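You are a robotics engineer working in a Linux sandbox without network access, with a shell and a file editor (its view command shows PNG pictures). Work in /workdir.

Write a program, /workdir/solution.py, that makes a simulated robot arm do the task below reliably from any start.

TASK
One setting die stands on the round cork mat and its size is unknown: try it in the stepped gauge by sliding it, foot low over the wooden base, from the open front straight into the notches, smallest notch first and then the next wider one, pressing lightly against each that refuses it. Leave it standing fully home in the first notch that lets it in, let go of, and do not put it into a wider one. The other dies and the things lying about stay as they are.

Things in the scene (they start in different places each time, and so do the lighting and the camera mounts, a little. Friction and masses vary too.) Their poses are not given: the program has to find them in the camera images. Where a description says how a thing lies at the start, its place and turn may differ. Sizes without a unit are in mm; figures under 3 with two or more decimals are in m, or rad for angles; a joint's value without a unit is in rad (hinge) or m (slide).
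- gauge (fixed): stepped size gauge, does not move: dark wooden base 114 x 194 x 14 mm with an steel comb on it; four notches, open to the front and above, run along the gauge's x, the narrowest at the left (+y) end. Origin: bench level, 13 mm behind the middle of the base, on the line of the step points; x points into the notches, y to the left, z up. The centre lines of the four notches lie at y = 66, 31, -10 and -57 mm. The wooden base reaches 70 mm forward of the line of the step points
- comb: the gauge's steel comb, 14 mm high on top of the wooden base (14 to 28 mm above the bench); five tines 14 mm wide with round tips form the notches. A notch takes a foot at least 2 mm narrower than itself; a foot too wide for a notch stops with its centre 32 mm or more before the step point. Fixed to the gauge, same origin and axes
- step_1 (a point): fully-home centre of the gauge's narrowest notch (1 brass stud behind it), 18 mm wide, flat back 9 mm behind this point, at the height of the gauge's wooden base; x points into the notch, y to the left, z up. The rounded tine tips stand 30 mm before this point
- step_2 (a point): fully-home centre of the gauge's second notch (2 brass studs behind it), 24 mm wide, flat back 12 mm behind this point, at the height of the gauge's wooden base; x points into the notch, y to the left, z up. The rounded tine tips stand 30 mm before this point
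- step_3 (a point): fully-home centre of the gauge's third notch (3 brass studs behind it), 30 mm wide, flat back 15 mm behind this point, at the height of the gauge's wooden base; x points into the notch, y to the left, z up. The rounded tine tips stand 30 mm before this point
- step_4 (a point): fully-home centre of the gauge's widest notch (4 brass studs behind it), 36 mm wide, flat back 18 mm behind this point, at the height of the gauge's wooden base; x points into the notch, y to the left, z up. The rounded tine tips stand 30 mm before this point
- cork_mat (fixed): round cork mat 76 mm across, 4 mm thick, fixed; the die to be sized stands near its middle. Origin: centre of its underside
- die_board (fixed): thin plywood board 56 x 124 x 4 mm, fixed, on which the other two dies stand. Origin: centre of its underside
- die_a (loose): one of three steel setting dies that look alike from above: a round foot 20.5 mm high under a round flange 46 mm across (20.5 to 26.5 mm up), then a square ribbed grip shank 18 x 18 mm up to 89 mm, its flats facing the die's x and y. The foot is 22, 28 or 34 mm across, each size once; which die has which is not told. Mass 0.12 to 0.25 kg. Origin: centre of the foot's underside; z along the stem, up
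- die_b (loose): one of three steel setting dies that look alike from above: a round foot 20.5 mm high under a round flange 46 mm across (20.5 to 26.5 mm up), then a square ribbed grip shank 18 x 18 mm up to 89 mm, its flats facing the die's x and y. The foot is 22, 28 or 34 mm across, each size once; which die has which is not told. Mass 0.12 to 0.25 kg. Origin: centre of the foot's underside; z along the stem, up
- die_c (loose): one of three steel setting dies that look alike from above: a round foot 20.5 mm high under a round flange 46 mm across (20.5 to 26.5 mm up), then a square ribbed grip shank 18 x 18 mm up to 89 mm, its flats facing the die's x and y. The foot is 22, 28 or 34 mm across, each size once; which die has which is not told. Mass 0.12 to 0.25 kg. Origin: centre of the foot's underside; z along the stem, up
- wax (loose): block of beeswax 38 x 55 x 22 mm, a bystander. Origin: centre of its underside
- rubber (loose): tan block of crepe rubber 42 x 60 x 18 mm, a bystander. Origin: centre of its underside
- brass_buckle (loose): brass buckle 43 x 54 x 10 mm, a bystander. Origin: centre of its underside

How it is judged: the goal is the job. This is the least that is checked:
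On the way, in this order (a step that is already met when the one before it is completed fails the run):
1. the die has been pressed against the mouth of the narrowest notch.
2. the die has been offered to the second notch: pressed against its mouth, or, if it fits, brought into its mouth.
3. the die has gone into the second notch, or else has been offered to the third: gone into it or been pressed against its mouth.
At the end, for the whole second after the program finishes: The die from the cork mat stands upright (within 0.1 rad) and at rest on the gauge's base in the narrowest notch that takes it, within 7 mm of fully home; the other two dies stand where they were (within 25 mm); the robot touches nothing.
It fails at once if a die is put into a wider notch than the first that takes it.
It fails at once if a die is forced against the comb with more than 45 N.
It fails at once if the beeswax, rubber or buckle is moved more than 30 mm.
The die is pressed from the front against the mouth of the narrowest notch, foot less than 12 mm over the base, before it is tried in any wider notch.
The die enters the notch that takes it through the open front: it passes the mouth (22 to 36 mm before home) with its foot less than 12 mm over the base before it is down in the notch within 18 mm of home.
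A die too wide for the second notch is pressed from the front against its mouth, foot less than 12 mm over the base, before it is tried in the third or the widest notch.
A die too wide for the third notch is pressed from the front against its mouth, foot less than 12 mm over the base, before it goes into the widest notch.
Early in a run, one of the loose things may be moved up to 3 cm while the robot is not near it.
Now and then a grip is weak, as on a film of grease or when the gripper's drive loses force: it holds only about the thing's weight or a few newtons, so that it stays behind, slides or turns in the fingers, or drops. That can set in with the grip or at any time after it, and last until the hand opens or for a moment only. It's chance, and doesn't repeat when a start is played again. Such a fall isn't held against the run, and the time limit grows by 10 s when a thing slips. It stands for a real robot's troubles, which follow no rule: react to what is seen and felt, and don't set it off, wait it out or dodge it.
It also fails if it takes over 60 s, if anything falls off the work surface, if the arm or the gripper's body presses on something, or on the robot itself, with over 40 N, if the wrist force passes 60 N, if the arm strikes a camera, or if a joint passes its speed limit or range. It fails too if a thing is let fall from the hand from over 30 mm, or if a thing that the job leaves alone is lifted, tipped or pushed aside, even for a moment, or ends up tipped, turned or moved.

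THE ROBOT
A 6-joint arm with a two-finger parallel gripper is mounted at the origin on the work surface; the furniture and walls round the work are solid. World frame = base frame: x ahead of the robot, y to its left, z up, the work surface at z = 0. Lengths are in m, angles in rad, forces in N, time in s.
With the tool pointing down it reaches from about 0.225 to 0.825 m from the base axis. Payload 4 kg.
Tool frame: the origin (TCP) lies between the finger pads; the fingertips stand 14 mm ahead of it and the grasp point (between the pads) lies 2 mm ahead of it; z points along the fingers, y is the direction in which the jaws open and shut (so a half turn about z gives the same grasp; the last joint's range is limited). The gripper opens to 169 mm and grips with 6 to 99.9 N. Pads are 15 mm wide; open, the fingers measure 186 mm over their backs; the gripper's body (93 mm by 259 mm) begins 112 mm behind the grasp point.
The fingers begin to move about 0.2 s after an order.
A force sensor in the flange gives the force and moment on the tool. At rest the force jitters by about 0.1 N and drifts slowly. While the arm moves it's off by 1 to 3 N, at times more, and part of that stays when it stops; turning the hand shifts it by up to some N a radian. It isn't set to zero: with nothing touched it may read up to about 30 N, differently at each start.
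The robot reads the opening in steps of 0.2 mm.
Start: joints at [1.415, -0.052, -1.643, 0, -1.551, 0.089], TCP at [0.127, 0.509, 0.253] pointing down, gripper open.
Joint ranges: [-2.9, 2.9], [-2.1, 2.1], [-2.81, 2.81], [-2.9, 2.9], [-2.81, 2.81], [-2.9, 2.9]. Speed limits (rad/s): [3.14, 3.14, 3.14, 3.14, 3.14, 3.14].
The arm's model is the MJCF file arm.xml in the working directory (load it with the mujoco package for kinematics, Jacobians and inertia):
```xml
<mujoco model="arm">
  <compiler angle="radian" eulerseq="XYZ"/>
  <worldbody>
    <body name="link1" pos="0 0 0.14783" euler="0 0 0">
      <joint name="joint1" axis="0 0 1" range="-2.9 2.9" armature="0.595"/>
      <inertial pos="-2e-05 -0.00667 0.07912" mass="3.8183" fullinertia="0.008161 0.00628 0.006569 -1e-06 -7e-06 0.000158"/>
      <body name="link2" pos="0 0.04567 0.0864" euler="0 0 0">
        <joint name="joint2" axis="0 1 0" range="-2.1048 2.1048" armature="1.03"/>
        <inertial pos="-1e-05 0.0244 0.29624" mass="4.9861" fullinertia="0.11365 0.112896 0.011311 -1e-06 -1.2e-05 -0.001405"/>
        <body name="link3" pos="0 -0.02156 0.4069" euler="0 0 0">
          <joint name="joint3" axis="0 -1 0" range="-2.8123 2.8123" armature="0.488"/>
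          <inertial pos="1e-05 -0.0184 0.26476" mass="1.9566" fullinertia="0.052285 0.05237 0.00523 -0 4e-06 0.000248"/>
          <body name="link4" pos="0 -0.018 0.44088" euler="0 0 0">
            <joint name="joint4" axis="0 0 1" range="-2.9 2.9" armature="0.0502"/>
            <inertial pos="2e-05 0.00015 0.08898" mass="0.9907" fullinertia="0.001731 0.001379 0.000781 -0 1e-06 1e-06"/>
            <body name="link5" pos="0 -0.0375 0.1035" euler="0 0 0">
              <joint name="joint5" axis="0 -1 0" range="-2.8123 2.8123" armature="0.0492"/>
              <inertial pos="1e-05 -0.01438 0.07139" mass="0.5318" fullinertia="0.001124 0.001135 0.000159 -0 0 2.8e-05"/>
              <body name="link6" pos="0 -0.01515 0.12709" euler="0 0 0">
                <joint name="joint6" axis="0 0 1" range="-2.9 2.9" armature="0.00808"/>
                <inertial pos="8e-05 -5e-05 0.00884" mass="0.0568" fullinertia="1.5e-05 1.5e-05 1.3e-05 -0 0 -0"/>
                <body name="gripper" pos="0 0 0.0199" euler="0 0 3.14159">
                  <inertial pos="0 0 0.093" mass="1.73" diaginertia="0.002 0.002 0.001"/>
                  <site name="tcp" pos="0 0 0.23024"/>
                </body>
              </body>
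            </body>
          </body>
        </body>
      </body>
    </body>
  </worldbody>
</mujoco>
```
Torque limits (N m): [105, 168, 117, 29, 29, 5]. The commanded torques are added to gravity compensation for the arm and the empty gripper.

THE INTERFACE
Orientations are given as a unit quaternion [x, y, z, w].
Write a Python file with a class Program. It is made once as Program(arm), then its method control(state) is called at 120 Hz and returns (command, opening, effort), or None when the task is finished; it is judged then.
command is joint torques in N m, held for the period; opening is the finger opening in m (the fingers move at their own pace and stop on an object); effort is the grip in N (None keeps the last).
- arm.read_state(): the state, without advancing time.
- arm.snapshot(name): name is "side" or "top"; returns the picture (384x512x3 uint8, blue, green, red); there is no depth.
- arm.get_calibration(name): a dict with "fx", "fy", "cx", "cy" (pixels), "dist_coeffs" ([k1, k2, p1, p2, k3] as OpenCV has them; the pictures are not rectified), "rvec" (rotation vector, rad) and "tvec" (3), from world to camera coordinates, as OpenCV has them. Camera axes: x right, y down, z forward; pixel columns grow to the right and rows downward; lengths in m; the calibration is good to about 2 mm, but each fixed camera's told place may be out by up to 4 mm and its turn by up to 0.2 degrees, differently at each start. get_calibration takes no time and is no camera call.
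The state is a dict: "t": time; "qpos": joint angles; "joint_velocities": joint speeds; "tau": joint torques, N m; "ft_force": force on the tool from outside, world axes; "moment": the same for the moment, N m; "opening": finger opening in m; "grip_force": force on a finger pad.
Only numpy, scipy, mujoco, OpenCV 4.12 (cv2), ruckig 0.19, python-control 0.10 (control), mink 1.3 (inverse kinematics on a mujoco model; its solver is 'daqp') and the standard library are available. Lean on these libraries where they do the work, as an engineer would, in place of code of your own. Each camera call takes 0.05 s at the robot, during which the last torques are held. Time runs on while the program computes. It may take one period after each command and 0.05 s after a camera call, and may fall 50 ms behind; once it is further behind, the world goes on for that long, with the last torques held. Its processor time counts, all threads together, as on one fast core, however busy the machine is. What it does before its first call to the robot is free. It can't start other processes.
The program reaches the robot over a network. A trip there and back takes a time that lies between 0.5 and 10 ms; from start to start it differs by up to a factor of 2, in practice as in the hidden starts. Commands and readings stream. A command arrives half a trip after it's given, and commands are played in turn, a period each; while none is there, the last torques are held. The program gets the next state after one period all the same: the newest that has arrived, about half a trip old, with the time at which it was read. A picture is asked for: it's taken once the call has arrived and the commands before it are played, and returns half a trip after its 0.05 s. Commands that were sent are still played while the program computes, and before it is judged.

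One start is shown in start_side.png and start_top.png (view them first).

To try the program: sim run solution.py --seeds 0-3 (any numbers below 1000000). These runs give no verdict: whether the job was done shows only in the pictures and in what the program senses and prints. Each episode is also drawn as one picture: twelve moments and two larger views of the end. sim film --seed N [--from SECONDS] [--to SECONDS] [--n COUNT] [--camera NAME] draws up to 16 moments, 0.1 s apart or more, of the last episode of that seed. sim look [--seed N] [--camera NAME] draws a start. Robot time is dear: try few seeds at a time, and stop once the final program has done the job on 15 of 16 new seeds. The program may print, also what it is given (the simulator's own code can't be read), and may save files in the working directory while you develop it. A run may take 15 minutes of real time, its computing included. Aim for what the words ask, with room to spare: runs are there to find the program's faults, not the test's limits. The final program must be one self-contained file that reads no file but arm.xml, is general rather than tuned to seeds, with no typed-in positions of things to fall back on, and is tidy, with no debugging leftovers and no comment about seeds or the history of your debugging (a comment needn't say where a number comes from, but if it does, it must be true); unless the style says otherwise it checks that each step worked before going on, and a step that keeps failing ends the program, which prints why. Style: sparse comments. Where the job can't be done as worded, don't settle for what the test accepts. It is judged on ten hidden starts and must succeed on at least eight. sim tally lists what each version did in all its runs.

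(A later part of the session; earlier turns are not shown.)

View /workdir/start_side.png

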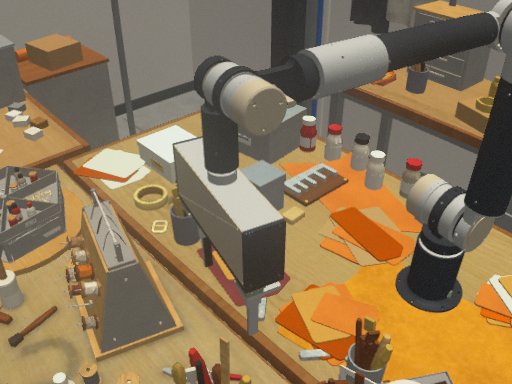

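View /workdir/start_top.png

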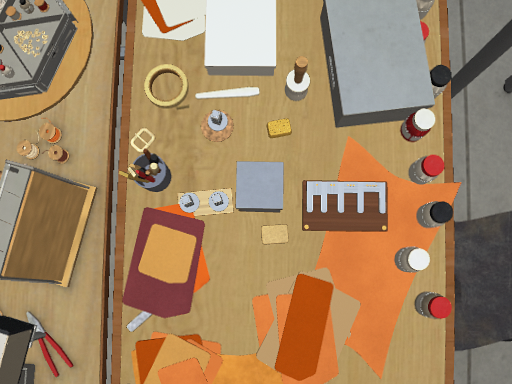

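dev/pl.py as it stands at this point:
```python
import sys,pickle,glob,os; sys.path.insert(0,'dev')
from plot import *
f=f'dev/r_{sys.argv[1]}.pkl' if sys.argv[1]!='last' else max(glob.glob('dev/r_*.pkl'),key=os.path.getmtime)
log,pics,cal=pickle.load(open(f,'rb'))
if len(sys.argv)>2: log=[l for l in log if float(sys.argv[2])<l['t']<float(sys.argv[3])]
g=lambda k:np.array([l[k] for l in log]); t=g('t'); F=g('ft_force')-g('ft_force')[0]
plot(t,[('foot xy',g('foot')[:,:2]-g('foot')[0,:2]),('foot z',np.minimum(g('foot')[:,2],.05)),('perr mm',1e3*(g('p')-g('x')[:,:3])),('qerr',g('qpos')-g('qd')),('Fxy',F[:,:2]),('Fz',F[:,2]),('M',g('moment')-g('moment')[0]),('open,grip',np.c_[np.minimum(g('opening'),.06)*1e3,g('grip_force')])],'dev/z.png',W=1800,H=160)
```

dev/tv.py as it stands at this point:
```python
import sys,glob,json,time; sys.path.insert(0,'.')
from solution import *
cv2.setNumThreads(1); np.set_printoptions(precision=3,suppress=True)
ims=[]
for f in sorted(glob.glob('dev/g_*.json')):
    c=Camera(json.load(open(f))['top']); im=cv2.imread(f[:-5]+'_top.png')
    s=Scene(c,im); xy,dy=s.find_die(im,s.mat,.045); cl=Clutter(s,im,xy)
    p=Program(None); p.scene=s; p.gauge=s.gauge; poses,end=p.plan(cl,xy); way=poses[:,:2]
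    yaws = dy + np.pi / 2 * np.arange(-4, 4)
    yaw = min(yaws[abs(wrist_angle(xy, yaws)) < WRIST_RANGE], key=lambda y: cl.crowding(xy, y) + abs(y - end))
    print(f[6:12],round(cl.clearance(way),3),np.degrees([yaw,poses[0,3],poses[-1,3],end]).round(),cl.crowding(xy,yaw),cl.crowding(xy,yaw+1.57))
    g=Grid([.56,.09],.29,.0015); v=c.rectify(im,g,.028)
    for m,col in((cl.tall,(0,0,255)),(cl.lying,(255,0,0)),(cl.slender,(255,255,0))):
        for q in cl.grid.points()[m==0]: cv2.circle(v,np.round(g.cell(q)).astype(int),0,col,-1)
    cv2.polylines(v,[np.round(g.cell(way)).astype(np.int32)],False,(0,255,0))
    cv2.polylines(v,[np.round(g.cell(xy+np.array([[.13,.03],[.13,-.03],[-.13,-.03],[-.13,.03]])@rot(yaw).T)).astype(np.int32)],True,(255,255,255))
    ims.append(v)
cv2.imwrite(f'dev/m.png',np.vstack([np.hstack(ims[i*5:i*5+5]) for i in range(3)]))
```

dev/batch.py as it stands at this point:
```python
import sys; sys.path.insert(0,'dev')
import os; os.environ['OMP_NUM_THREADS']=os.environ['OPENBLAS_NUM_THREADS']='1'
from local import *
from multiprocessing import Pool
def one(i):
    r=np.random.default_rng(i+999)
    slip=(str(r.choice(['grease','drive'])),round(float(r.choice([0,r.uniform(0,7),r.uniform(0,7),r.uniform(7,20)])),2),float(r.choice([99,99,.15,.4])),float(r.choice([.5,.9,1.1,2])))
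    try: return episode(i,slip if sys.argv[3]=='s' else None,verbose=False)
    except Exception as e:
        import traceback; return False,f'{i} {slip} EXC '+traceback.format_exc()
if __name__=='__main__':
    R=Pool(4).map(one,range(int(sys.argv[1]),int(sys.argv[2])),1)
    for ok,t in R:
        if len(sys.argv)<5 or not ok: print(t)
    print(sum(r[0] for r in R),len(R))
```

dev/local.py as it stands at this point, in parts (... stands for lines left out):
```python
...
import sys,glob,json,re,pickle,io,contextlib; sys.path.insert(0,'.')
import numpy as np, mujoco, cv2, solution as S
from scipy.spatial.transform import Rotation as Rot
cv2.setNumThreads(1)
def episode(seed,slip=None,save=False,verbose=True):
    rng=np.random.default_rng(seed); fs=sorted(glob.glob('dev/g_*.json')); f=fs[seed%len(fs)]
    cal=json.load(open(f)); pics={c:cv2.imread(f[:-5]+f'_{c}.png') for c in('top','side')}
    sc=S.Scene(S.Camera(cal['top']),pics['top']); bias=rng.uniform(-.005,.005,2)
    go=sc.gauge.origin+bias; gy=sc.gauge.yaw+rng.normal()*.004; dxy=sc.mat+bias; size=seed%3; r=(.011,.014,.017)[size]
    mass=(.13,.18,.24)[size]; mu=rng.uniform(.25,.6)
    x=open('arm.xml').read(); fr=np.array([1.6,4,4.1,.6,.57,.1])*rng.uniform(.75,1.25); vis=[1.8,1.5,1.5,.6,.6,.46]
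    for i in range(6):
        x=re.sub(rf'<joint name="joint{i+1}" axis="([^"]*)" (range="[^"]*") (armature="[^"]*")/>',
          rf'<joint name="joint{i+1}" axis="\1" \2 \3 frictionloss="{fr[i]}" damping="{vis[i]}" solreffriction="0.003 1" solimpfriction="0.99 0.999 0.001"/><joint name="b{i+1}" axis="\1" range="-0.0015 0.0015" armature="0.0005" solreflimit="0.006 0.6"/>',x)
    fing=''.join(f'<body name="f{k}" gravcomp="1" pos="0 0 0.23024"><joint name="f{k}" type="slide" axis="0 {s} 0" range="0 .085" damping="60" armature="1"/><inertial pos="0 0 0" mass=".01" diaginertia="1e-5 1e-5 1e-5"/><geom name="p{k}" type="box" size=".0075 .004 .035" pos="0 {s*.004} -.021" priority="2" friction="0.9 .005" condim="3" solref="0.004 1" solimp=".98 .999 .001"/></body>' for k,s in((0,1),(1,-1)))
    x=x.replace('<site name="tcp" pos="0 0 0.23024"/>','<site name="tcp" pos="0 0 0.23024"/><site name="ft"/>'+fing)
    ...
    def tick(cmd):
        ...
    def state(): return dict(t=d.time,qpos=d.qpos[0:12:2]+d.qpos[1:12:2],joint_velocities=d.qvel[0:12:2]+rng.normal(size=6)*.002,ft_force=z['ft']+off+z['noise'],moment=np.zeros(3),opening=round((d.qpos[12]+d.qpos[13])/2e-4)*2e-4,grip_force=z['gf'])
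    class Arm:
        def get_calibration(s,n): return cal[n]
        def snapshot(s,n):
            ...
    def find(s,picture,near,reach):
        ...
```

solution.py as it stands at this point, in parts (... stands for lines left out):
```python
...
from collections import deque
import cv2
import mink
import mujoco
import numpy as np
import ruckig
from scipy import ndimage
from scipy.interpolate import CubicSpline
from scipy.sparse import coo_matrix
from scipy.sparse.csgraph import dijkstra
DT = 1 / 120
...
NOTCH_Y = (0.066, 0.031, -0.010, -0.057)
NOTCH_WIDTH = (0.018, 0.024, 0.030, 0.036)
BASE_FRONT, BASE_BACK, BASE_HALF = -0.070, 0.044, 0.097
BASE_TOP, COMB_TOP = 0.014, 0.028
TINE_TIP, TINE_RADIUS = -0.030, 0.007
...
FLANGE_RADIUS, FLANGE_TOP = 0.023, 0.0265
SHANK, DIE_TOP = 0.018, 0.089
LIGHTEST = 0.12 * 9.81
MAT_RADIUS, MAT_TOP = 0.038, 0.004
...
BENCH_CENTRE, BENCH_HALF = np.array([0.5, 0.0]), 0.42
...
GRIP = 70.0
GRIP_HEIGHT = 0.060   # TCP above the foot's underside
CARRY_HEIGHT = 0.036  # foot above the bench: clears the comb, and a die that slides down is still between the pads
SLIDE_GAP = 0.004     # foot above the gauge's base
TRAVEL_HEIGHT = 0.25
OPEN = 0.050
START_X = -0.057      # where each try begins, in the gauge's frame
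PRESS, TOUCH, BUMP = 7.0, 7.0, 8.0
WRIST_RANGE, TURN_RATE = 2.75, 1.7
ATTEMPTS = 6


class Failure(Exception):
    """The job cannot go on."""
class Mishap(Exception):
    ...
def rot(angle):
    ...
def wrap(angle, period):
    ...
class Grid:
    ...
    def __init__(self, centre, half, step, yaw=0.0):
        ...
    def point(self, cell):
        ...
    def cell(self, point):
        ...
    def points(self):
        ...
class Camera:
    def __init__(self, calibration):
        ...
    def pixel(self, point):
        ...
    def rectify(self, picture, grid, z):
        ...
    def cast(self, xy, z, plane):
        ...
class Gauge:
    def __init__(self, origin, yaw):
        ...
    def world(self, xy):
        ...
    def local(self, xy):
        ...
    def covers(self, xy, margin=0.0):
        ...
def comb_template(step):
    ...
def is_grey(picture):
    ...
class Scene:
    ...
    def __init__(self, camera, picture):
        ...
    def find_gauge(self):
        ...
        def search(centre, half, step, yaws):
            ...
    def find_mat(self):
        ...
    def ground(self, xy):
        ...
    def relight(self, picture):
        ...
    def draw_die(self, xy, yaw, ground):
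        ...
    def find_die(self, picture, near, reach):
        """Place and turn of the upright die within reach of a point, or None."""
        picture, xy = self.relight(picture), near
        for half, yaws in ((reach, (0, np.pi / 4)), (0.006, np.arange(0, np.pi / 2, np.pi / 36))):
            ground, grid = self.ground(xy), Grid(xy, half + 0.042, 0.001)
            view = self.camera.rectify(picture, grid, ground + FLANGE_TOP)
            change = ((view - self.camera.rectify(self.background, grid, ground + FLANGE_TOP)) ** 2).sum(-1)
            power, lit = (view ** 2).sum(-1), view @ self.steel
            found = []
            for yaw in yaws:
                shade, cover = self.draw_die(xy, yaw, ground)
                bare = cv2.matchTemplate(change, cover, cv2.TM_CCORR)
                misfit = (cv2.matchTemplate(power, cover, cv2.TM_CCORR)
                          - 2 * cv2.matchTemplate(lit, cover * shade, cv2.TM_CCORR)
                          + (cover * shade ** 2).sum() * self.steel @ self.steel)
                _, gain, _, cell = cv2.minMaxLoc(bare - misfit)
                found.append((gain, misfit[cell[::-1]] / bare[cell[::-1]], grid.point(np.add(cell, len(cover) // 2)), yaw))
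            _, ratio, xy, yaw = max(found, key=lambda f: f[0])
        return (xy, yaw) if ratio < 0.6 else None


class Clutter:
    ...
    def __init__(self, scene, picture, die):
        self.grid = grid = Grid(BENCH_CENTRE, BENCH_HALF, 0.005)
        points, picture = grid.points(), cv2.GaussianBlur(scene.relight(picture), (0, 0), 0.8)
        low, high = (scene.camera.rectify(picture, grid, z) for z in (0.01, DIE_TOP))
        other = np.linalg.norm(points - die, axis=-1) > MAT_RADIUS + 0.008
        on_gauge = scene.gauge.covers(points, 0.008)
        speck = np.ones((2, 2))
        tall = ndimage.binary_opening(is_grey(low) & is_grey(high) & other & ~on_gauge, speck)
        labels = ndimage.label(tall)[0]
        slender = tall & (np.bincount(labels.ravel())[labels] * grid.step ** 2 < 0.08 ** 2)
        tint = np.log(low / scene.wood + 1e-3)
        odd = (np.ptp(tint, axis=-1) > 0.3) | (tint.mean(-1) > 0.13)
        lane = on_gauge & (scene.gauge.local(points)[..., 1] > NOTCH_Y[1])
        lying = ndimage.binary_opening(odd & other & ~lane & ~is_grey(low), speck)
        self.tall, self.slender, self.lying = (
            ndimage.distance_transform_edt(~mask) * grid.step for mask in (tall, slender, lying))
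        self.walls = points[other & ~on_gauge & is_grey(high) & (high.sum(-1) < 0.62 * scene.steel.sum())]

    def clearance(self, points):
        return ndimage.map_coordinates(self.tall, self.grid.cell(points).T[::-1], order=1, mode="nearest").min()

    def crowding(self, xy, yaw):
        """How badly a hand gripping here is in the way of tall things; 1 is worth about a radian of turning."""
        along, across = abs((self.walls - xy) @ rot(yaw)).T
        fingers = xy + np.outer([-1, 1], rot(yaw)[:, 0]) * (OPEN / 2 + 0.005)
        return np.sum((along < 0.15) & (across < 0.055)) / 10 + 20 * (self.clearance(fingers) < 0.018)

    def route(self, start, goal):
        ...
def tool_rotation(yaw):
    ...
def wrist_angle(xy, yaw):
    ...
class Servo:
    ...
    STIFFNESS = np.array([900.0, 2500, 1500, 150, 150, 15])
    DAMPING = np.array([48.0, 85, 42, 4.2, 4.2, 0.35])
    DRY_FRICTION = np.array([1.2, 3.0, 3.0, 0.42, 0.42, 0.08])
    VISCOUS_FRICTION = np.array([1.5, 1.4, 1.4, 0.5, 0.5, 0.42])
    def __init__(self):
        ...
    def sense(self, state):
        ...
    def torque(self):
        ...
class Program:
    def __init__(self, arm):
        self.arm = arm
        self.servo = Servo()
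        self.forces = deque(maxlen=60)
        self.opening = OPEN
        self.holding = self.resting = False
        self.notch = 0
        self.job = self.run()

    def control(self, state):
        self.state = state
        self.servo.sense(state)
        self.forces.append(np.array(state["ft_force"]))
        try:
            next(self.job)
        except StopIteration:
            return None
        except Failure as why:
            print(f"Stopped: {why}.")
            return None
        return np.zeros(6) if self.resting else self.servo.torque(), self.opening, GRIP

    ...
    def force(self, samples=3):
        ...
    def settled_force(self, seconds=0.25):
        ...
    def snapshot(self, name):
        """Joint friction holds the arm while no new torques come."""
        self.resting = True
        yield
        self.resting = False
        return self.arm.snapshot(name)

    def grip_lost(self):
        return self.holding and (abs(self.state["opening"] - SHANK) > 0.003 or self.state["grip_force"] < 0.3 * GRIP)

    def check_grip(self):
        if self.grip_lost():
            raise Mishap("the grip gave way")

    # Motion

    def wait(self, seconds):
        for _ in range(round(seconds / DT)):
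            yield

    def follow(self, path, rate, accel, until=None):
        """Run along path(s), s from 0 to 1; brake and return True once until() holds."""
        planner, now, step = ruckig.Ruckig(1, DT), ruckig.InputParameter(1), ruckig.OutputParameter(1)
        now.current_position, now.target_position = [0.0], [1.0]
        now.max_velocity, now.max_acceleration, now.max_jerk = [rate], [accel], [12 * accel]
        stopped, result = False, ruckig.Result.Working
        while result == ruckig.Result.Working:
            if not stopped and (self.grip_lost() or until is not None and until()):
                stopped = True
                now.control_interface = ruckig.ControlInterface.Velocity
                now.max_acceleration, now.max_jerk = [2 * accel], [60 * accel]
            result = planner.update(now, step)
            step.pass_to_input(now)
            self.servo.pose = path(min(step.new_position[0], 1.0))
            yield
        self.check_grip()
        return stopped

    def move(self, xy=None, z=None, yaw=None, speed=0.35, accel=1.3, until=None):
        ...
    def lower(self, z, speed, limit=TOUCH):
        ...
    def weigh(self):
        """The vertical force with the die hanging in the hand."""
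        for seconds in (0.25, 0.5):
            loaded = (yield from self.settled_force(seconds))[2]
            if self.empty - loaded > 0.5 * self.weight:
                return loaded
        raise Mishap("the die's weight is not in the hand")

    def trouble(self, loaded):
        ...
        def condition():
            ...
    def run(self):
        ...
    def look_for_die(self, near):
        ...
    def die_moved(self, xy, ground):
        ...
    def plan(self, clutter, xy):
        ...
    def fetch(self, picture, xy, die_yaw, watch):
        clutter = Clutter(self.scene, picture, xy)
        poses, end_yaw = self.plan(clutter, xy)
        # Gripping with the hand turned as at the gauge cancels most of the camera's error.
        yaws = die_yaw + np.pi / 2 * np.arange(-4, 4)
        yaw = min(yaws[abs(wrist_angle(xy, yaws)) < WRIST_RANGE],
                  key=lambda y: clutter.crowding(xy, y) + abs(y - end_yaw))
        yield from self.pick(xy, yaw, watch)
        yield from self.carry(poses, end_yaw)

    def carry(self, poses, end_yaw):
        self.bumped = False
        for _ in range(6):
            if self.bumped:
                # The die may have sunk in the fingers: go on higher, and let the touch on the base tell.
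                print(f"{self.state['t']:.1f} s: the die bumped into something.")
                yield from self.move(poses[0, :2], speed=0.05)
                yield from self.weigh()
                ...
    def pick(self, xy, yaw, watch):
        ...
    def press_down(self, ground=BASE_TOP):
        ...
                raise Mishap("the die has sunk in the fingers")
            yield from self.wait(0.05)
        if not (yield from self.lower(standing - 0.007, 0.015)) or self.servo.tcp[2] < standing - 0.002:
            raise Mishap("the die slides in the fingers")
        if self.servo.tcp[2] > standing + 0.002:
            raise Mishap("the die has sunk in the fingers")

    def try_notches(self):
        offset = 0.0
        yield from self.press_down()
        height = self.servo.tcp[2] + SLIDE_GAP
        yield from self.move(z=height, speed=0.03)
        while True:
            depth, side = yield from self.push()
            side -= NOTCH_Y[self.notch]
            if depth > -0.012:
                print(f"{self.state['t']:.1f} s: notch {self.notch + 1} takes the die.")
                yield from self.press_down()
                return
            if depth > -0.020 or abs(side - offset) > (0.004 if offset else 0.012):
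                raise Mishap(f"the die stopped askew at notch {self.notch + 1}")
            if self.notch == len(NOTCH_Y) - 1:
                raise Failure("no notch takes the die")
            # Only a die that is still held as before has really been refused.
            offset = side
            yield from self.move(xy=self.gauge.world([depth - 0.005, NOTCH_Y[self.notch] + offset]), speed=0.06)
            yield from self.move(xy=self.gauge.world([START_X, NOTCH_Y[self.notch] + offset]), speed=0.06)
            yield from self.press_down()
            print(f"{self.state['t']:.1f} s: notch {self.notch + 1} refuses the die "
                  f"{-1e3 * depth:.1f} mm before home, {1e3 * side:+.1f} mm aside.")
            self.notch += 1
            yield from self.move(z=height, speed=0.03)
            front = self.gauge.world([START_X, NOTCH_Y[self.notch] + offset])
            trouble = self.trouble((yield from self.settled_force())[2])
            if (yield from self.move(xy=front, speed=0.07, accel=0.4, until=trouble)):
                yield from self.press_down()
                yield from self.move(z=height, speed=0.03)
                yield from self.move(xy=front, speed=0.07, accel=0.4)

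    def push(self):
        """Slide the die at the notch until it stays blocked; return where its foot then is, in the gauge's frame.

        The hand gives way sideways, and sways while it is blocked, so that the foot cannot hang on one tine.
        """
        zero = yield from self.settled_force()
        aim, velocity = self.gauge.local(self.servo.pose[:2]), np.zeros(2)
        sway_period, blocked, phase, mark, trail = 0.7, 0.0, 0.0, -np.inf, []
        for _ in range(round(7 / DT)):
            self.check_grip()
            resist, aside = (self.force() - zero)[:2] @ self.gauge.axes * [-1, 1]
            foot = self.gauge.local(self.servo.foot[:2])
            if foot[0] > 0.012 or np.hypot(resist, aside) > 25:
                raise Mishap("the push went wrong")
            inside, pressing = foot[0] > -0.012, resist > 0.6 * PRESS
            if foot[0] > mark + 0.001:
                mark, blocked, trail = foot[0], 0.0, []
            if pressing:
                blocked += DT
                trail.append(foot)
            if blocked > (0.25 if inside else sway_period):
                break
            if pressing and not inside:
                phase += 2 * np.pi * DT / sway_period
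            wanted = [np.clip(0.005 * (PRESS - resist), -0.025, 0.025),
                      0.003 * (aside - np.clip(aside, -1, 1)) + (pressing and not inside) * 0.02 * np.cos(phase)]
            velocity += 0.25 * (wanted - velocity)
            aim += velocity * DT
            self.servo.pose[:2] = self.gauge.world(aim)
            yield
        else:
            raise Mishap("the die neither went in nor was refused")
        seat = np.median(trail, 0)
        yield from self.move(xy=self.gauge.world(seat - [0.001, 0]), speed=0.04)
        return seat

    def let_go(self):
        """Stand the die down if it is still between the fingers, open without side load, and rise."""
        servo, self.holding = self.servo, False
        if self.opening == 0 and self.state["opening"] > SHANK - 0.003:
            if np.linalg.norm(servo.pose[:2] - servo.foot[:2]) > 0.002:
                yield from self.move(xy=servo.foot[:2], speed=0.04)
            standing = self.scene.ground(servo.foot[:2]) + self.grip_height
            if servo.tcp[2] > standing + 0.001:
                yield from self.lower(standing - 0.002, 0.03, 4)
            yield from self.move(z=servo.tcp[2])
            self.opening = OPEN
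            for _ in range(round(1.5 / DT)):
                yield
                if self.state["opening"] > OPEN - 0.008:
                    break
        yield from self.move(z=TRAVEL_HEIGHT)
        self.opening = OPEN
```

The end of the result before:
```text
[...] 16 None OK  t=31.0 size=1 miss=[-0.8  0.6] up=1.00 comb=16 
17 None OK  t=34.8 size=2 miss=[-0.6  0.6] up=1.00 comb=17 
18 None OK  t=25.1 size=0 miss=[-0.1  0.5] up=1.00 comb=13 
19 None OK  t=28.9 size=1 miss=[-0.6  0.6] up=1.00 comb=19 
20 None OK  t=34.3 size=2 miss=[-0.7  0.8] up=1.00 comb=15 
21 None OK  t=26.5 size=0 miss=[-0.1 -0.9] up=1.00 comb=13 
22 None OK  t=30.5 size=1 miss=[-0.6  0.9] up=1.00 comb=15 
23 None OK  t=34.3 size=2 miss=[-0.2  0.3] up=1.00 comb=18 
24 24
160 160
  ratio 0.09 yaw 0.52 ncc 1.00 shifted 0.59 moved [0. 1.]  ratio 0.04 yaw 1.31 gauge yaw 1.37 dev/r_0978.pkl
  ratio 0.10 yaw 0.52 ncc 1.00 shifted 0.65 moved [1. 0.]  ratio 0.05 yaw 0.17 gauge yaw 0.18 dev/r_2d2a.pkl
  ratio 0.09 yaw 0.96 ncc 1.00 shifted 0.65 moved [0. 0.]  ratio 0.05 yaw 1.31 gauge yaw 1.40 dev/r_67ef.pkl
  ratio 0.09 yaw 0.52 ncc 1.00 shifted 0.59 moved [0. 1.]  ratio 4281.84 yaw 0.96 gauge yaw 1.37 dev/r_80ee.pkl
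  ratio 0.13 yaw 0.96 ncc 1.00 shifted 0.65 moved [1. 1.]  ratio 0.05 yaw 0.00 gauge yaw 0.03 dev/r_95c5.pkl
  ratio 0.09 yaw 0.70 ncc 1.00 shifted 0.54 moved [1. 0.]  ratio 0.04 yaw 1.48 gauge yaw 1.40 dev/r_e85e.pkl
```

```bash
cd /workdir; sed -i 's/if ratio < 0.6 else/if ratio < 0.3 else/' solution.py; cat solution.py dev/tail.py > dev/run.py; sim run dev/run.py --seeds 5-10
```

```text
seed 5: ran (36.43 s, 0.29 s of it while the program computed)
  peaks (forces smoothed over 0.04 s; joint_speed as a share of its limit): {'wrist_N': 13.35, 'joint_speed': 0.54}
  printed:
    13.5 s: the die has sunk in the fingers; taking the die afresh.
    26.9 s: notch 1 refuses the die 30.9 mm before home, +0.2 mm aside.
    31.6 s: notch 2 takes the die.
    The die stands 1.4 mm from home in notch 2.
    /workdir/dev/r_5674.pkl
seed 6: ran (36.1 s, 0.28 s of it while the program computed)
  peaks (forces smoothed over 0.04 s; joint_speed as a share of its limit): {'wrist_N': 8.78, 'joint_speed': 0.54}
  printed:
    17.0 s: notch 1 refuses the die 40.8 mm before home, +1.2 mm aside.
    21.5 s: notch 2 refuses the die 37.8 mm before home, +0.9 mm aside.
    26.5 s: notch 3 refuses the die 33.0 mm before home, +1.0 mm aside.
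    31.3 s: notch 4 takes the die.
    The die stands 1.5 mm from home in notch 4.
    /workdir/dev/r_0d88.pkl
seed 7: ran (32.19 s, 0.28 s of it while the program computed)
  peaks (forces smoothed over 0.04 s; joint_speed as a share of its limit): {'wrist_N': 8.32, 'joint_speed': 0.54}
  printed:
    17.5 s: notch 1 refuses the die 36.8 mm before home, +2.0 mm aside.
    22.6 s: notch 2 refuses the die 32.2 mm before home, +1.9 mm aside.
    27.4 s: notch 3 takes the die.
    The die stands 1.2 mm from home in notch 3.
    /workdir/dev/r_ccef.pkl
seed 8: ran (31.77 s, 0.28 s of it while the program computed)
  peaks (forces smoothed over 0.04 s; joint_speed as a share of its limit): {'wrist_N': 8.34, 'joint_speed': 0.54}
  printed:
    17.4 s: notch 1 refuses the die 36.5 mm before home, +1.6 mm aside.
    22.3 s: notch 2 refuses the die 31.7 mm before home, +1.6 mm aside.
    27.1 s: notch 3 takes the die.
    The die stands 1.3 mm from home in notch 3.
    /workdir/dev/r_22eb.pkl
seed 9: ran (30.98 s, 0.27 s of it while the program computed)
  peaks (forces smoothed over 0.04 s; joint_speed as a share of its limit): {'wrist_N': 8.56, 'joint_speed': 0.47}
  printed:
    16.7 s: notch 1 refuses the die 40.2 mm before home, -4.7 mm aside.
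    21.5 s: notch 2 refuses the die 35.5 mm before home, -4.9 mm aside.
    26.1 s: notch 3 takes the die.
    The die stands 1.1 mm from home in notch 3.
    /workdir/dev/r_156b.pkl
seed 10: ran (31.64 s, 0.26 s of it while the program computed)
  peaks (forces smoothed over 0.04 s; joint_speed as a share of its limit): {'wrist_N': 8.17, 'joint_speed': 0.52}
  printed:
    16.2 s: notch 1 refuses the die 35.8 mm before home, -0.5 mm aside.
    21.1 s: notch 2 refuses the die 31.1 mm before home, -0.5 mm aside.
    26.8 s: notch 3 takes the die.
    The die stands 1.6 mm from home in notch 3.
    /workdir/dev/r_ddbb.pkl
seed 5 drawn, picture: /workdir/pics/film_31_5.png
seed 6 drawn, picture: /workdir/pics/film_31_6.png
seed 7 drawn, picture: /workdir/pics/film_31_7.png
seed 8 drawn, picture: /workdir/pics/film_31_8.png
seed 9 drawn, picture: /workdir/pics/film_31_9.png
seed 10 drawn, picture: /workdir/pics/film_31_10.png
6 run
```

```bash
cd /workdir; python dev/pl.py 5674 5 16; python - <<'E'
import pickle,numpy as np
for n in '5674 0d88 ccef 22eb 156b ddbb'.split():
    log,_,_=pickle.load(open(f'dev/r_{n}.pkl','rb')); g=lambda k:np.array([l[k] for l in log]); t=g('t'); z=g('p')[:,2]; xz=g('x')[:,2]; gf=g('grip_force')>20
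    i=np.argmax(gf)+15; out=[]
    for k in range(1,len(t)-1):
        if gf[k] and xz[k]<xz[k-1]-1e-9 and xz[k+1]>=xz[k]-1e-9: out.append(round((z[k]-z[i])*1e3,1))
    print(n,round(z[i]*1e3,1),out)
E
```

View /workdir/dev/z.png

```text
5674 65.2 [np.float64(-0.1), np.float64(14.4), np.float64(12.7), np.float64(9.6), np.float64(14.2), np.float64(9.6), np.float64(9.6), np.float64(9.7)]
0d88 65.1 [np.float64(-0.1), np.float64(14.2), np.float64(9.9), np.float64(9.9), np.float64(9.9), np.float64(9.9), np.float64(9.9)]
ccef 65.2 [np.float64(-0.2), np.float64(14.4), np.float64(9.8), np.float64(9.8), np.float64(9.8), np.float64(9.8)]
22eb 65.4 [np.float64(-0.1), np.float64(14.2), np.float64(9.8), np.float64(9.8), np.float64(9.8), np.float64(9.8)]
156b 65.3 [np.float64(-0.2), np.float64(14.2), np.float64(9.8), np.float64(9.8), np.float64(9.8), np.float64(9.9)]
ddbb 65.2 [np.float64(-0.2), np.float64(14.4), np.float64(9.8), np.float64(9.9), np.float64(9.8), np.float64(9.8), np.float64(9.9)]
```

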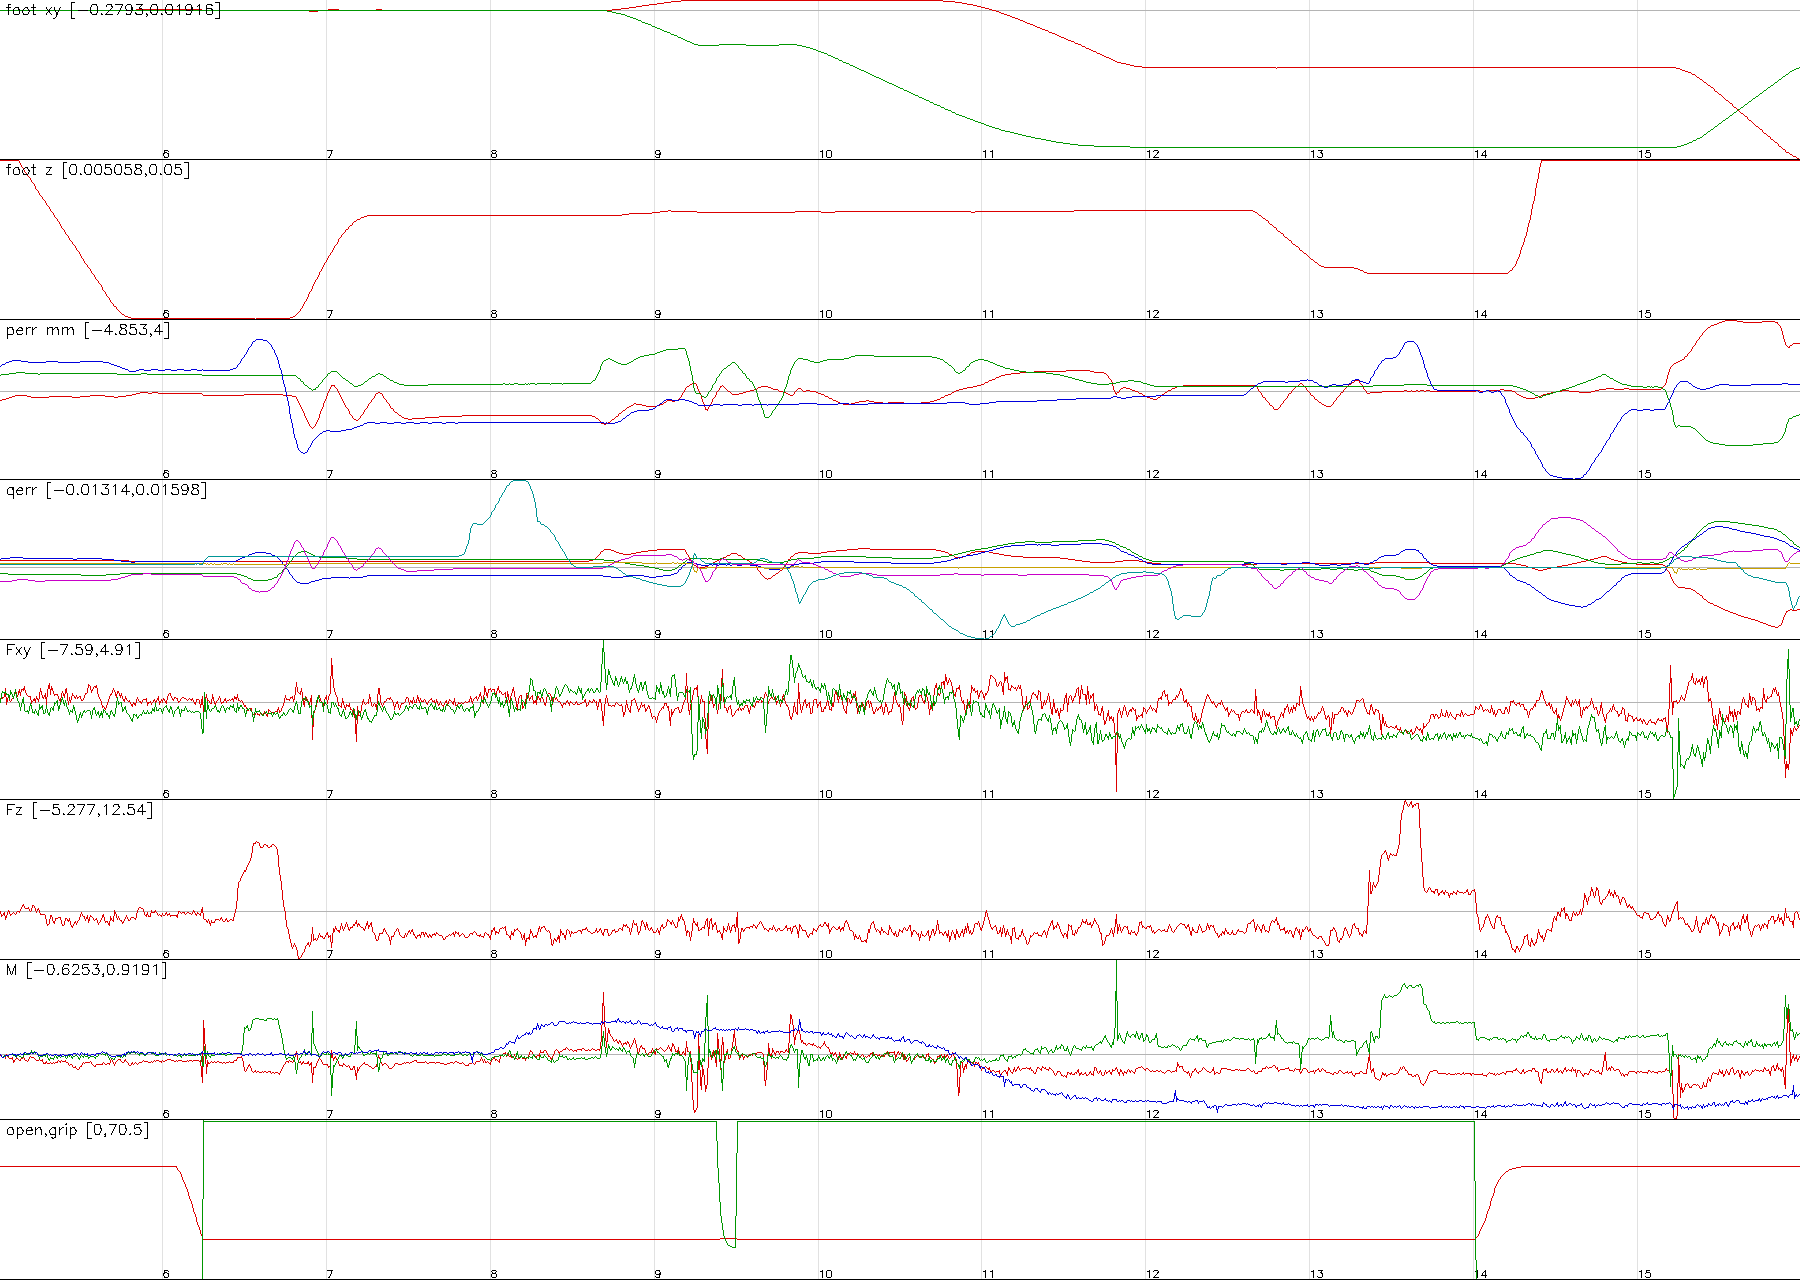

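```bash
cd /workdir; python - <<'E'
s=open('solution.py').read()
def rep(a,b):
    global s
    assert s.count(a)==1,a
    s=s.replace(a,b)
def span(a,b,new):
    global s
    i=s.index(a); j=s.index(b,i); s=s[:i]+new+s[j:]
rep("0.62 * scene.steel.sum()","0.5 * scene.steel.sum()")
rep("PRESS, TOUCH, BUMP = 7.0, 7.0, 8.0","PRESS, SWAY, TOUCH, BUMP = 7.0, 5.0, 7.0, 8.0")
rep("        self.holding = self.resting = False\n        self.notch = 0\n","        self.holding = self.grip_lost = self.resting = False\n        self.notch, self.last_depth = 0, None\n")
rep('''        self.forces.append(np.array(state["ft_force"]))
''','''        self.forces.append(np.array(state["ft_force"]))
        loose = abs(state["opening"] - SHANK) > 0.003 or state["grip_force"] < 0.4 * GRIP
        self.grip_lost = self.holding and (self.grip_lost or loose)
''')
span("    def grip_lost(","    # Motion",'''    def check_grip(self):
        if self.grip_lost:
            raise Mishap("the grip gave way")

    def hanging(self, force):
        return self.empty - force[2] > 0.5 * self.weight

''')
rep("(self.grip_lost() or until","(self.grip_lost or until")
rep('''            loaded = (yield from self.settled_force(seconds))[2]
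            if self.empty - loaded > 0.5 * self.weight:
                return loaded
''','''            force = yield from self.settled_force(seconds)
            if self.hanging(force):
                return force[2]
''')
rep('''        yield from self.carry(poses, end_yaw)
''','''        try:
            yield from self.carry(poses, end_yaw)
        except Mishap:
            self.holding = self.grip_lost = False
            spots = poses[clutter.level(poses[:, :2]), :2]
            here = self.servo.pose[:2]
            if len(spots) and not clutter.level([here])[0] and self.hanging((yield from self.settled_force())):
                yield from self.move(min(spots, key=lambda p: np.linalg.norm(p - here)), speed=0.08, accel=0.4)
            raise
''')
rep('''        self.grid = grid = Grid(BENCH_CENTRE, BENCH_HALF, 0.005)
''','''        self.gauge = scene.gauge
        self.grid = grid = Grid(BENCH_CENTRE, BENCH_HALF, 0.005)
''')
span("    def clearance(","    def crowding(",'''    def sample(self, field, points):
        return ndimage.map_coordinates(field, self.grid.cell(points).T[::-1], order=1, mode="nearest")

    def clearance(self, points):
        return self.sample(self.tall, points).min()

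    def level(self, points):
        """Whether a die can stand at each point: on the bare bench, or on the base before the comb."""
        before_comb = self.gauge.covers(points, -0.010) & (self.gauge.local(points)[:, 0] < START_X + 0.005)
        return before_comb | (~self.gauge.covers(points, 0.022) & (self.sample(self.lying, points) > 0.025))

''')
rep("        servo, self.holding = self.servo, False\n","        servo = self.servo\n        self.holding = self.grip_lost = False\n")
span("    def try_notches(","    def let_go(",'''    def try_notches(self):
        def spot(x):
            return self.gauge.world([x, NOTCH_Y[self.notch] + offset])

        offset, centred = 0.0, False
        yield from self.press_down()
        height = self.servo.tcp[2] + SLIDE_GAP
        yield from self.move(z=height, speed=0.03)
        while True:
            depth, side = yield from self.push()
            side -= NOTCH_Y[self.notch]
            if depth > INSIDE_X:
                print(f"{self.state['t']:.1f} s: notch {self.notch + 1} takes the die.")
                yield from self.press_down()
                return
            askew = depth > TINE_TIP + 0.010 or abs(side - offset) > (0.004 if centred else 0.013)
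            offset, centred = side, True
            yield from self.move(spot(START_X), speed=0.06)
            # A refusal counts only if the die sat between the tines and is still held as before.
            if askew:
                raise Mishap(f"the die stopped askew at notch {self.notch + 1}")
            yield from self.press_down()
            self.note_refusal(depth)
            yield from self.move(z=height, speed=0.03)
            trouble = self.trouble((yield from self.settled_force())[2])
            if (yield from self.move(spot(START_X), speed=0.07, accel=0.4, until=trouble)):
                yield from self.press_down()
                yield from self.move(z=height, speed=0.03)
                yield from self.move(spot(START_X), speed=0.07, accel=0.4)

    def note_refusal(self, depth):
        """A foot that is too wide sinks 3 to 5 mm further between the round tips of each wider notch."""
        last, self.last_depth = self.last_depth, depth
        if last is not None and not 0.002 < depth - last < 0.0065:
            self.notch, self.last_depth = self.notch - 1, None
            raise Mishap("two refusals do not agree")
        print(f"{self.state['t']:.1f} s: notch {self.notch + 1} refuses the die {-1e3 * depth:.1f} mm before home.")
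        if self.notch == len(NOTCH_Y) - 1:
            raise Failure("no notch takes the die")
        self.notch += 1

    def push(self):
        """Slide the die at the notch until it stays blocked; return where its foot then is, in the gauge's frame.

        The hand gives way sideways, and sways while it is blocked, so that the foot cannot hang on one tine.
        """
        zero = yield from self.settled_force()
        aim, velocity = self.gauge.local(self.servo.pose[:2]), np.zeros(2)
        period, phase, mark, trail = 1.1, 0.0, -np.inf, []
        for _ in range(round(8 / DT)):
            self.check_grip()
            resist, aside = (self.force() - zero)[:2] @ self.gauge.axes * [-1, 1]
            foot = self.gauge.local(self.servo.foot[:2])
            if foot[0] > -INSIDE_X or np.hypot(resist, aside) > 25:
                raise Mishap("the push went wrong")
            inside, lean = foot[0] > INSIDE_X, 0.0
            if foot[0] > mark + 0.001:
                mark, trail = foot[0], []
            if resist > 0.5 * PRESS:
                trail.append(foot)
                if len(trail) * DT > (0.35 if inside else period):
                    break
                if not inside:
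                    phase += 2 * np.pi * DT / period
                    lean = SWAY * np.clip(3 * np.sin(phase), -1, 1)
            sideways = aside + lean
            wanted = [0.005 * (PRESS - resist), 0.005 * (sideways - np.clip(sideways, -1, 1))]
            velocity += 0.25 * (np.clip(wanted, -0.025, 0.025) - velocity)
            aim += velocity * DT
            self.servo.pose[:2] = self.gauge.world(aim)
            yield
        else:
            raise Mishap("the die neither went in nor was refused")
        seat = np.median(trail, 0)
        yield from self.move(self.gauge.world(seat - [0.001, 0]), speed=0.04)
        return seat

''')
rep("PRESS, SWAY","INSIDE_X = -0.012     # a foot that gets this far is in the notch\nPRESS, SWAY")
open('solution.py','w').write(s)
E
python dev/tv.py; sed -i 's/bias=rng.uniform(-.005,.005,2)/bias=rng.uniform(-1,1,2)*float(__import__("os").environ.get("B",.005))/; s/mu=rng.uniform(.25,.6)/mu=rng.uniform(.2,.9)/' dev/local.py; B=.009 python dev/batch.py 0 60 n;  python dev/batch.py 0 160 s q; python dev/local.py 1; python dev/pl.py loc 13 28
```

View /workdir/dev/z.png

```text
215868 0.048 [-150. -116. -165. -170.] 0.0 0.0
215896 0.048 [-125.  -61. -168. -190.] 0.0 3.7
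215898 0.046 [-110.  -71. -172. -185.] 0.7 2.4
3b83fd 0.046 [ -95. -118. -181. -188.] 0.0 6.2
3e7bc4 0.044 [-150. -126. -155. -188.] 0.0 0.0
42b9fa 0.044 [-165.  -52. -181. -191.] 0.1 6.5
4b7f3f 0.048 [-180.  -76. -150. -171.] 0.0 3.8
4fd89a 0.045 [-155.  -33. -175. -186.] 0.0 3.5
52412d 0.045 [-145.  -72. -178. -186.] 0.1 4.0
80eb5d 0.045 [-150. -118. -159. -183.] 0.0 0.4
8c5059 0.045 [ -95.  -97. -149. -174.] 0.0 2.7
ad95bd 0.045 [-165. -107. -182. -174.] 0.0 0.7
ca7d29 0.044 [-155.  -56. -176. -183.] 0.6 5.2
cb67f6 0.048 [-160.  -70. -176. -190.] 0.7 2.1
ee6c94 0.045 [-110. -103. -176. -184.] 0.0 2.3
0 None OK  t=25.6 size=0 miss=[-0.2 -0.2] up=1.00 comb=13 
1 None OK  t=31.6 size=1 miss=[0.3 1. ] up=1.00 comb=14 
2 None OK  t=35.2 size=2 miss=[-0.4  0.8] up=1.00 comb=21 
3 None OK  t=25.7 size=0 miss=[-0.7 -0.3] up=1.00 comb=17 
4 None OK  t=31.6 size=1 miss=[-0.4  0.6] up=1.00 comb=16 
5 None OK  t=37.4 size=2 miss=[-0.9  0.9] up=1.00 comb=22 
6 None OK  t=26.3 size=0 miss=[0.5 0.6] up=1.00 comb=17 
7 None OK  t=32.2 size=1 miss=[-0.2  0. ] up=1.00 comb=22 
8 None OK  t=35.0 size=2 miss=[-0.2  0.3] up=1.00 comb=19 
9 None OK  t=27.2 size=0 miss=[-0.3  0.5] up=1.00 comb=10 
10 None OK  t=32.7 size=1 miss=[-0.  -0.5] up=1.00 comb=17 
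11 None OK  t=33.6 size=2 miss=[-0.9  0.6] up=1.00 comb=22 
12 None OK  t=25.2 size=0 miss=[-0.8 -0.6] up=1.00 comb=15 
13 None OK  t=31.9 size=1 miss=[-1.  -0.6] up=1.00 comb=15 
14 None OK  t=36.2 size=2 miss=[-0.6 -0.2] up=1.00 comb=17 
15 None OK  t=25.7 size=0 miss=[-0.9 -0.7] up=1.00 comb=14 
16 None OK  t=31.6 size=1 miss=[-0.2  0.9] up=1.00 comb=19 
17 None OK  t=36.5 size=2 miss=[-1.   0.8] up=1.00 comb=24 
18 None OK  t=25.3 size=0 miss=[-0.3  0.4] up=1.00 comb=17 
19 None OK  t=30.5 size=1 miss=[-1.   0.3] up=1.00 comb=17 
20 None OK  t=35.5 size=2 miss=[-0.9 -0.2] up=1.00 comb=20 
21 None OK  t=26.8 size=0 miss=[-0.3  0.6] up=1.00 comb=14 
22 None OK  t=31.0 size=1 miss=[-0.6  0.7] up=1.00 comb=13 
23 None OK  t=35.5 size=2 miss=[-0.4  0.6] up=1.00 comb=23 
24 None OK  t=25.9 size=0 miss=[-0.3 -0.5] up=1.00 comb=12 
25 None OK  t=30.4 size=1 miss=[-0.5  0.6] up=1.00 comb=19 
26 None OK  t=35.8 size=2 miss=[-1.1 -1. ] up=1.00 comb=18 
27 None OK  t=26.4 size=0 miss=[ 0.3 -0.2] up=1.00 comb=14 
28 None OK  t=31.7 size=1 miss=[-0.8 -0.6] up=1.00 comb=17 
29 None OK  t=33.2 size=2 miss=[-1.2 -0.5] up=1.00 comb=18 
30 None OK  t=25.2 size=0 miss=[-0.3  0.4] up=1.00 comb=16 
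31 None OK  t=32.5 size=1 miss=[-0.3 -0.1] up=1.00 comb=16 
32 None OK  t=34.3 size=2 miss=[-0.5  0.8] up=1.00 comb=23 
33 None OK  t=24.6 size=0 miss=[-0.3  0. ] up=1.00 comb=14 
34 None OK  t=29.1 size=1 miss=[-0.4  0.6] up=1.00 comb=12 
35 None OK  t=35.0 size=2 miss=[-1.2  0.9] up=1.00 comb=18 
36 None OK  t=25.9 size=0 miss=[-0.5 -0.5] up=1.00 comb=11 
37 None OK  t=32.1 size=1 miss=[-1.   0.7] up=1.00 comb=14 
38 None OK  t=35.3 size=2 miss=[-0.4  0.8] up=1.00 comb=17 
39 None OK  t=25.7 size=0 miss=[-0.2  0.6] up=1.00 comb=15 
40 None OK  t=31.5 size=1 miss=[0.3 0.6] up=1.00 comb=19 
41 None OK  t=37.4 size=2 miss=[-1.1 -0.9] up=1.00 comb=16 
42 None OK  t=26.9 size=0 miss=[-0.8 -0.6] up=1.00 comb=11 
43 None OK  t=45.9 size=1 miss=[-0.7  0.2] up=1.00 comb=12 23.7 s: the die slides in the fingers.
44 None OK  t=34.7 size=2 miss=[-0.3  0.9] up=1.00 comb=19 
45 None OK  t=36.7 size=0 miss=[-0.5  0.9] up=1.00 comb=14 14.5 s: the grip gave way.
46 None OK  t=32.9 size=1 miss=[-0.5  0.6] up=1.00 comb=15 
47 None OK  t=36.1 size=2 miss=[-0.3  0.7] up=1.00 comb=21 
48 None OK  t=24.8 size=0 miss=[-0.4  0.6] up=1.00 comb=13 
49 None OK  t=29.6 size=1 miss=[-0.5  0.1] up=1.00 comb=15 
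50 None OK  t=36.6 size=2 miss=[-1.2  0.8] up=1.00 comb=17 
51 None OK  t=26.6 size=0 miss=[-0.2  0.3] up=1.00 comb=14 
52 None OK  t=32.3 size=1 miss=[-0.2  0.6] up=1.00 comb=17 
53 None OK  t=33.8 size=2 miss=[-1.3 -0.8] up=1.00 comb=18 
54 None OK  t=26.2 size=0 miss=[-0.7 -0.4] up=1.00 comb=18 
55 None OK  t=32.1 size=1 miss=[-0.7 -0.4] up=1.00 comb=18 
56 None OK  t=35.8 size=2 miss=[-0.9 -1. ] up=1.00 comb=17 
57 None OK  t=26.3 size=0 miss=[-0.6  0.8] up=1.00 comb=15 
58 None OK  t=31.5 size=1 miss=[-0.2  0.7] up=1.00 comb=18 
59 None OK  t=34.9 size=2 miss=[-1.2 -0.5] up=1.00 comb=28 
60 60
32 ('drive', 4.64, 0.4, 0.5) BAD t=15.2 size=2 miss=[ -28.2 -182.2] up=-0.17 comb=11 11.5 s: the grip gave way. | Stopped: the die is not to be seen standing upright.
37 ('grease', 5.61, 0.4, 0.9) BAD t=17.4 size=1 miss=[ -50.2 -226.7] up=-0.20 comb=10 13.8 s: the die's weight is not in the hand. | Stopped: the die is not to be seen standing upright.
158 160
1 None OK  t=31.6 size=1 miss=[-0.6  0.7] up=1.00 comb=16 18.6 s: notch 1 refuses the die 37.7 mm before home.
23.6 s: notch 2 refuses the die 33.3 mm before home.
28.2 s: notch 3 takes the die.
The die stands 0.9 mm from home in notch 3.
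```

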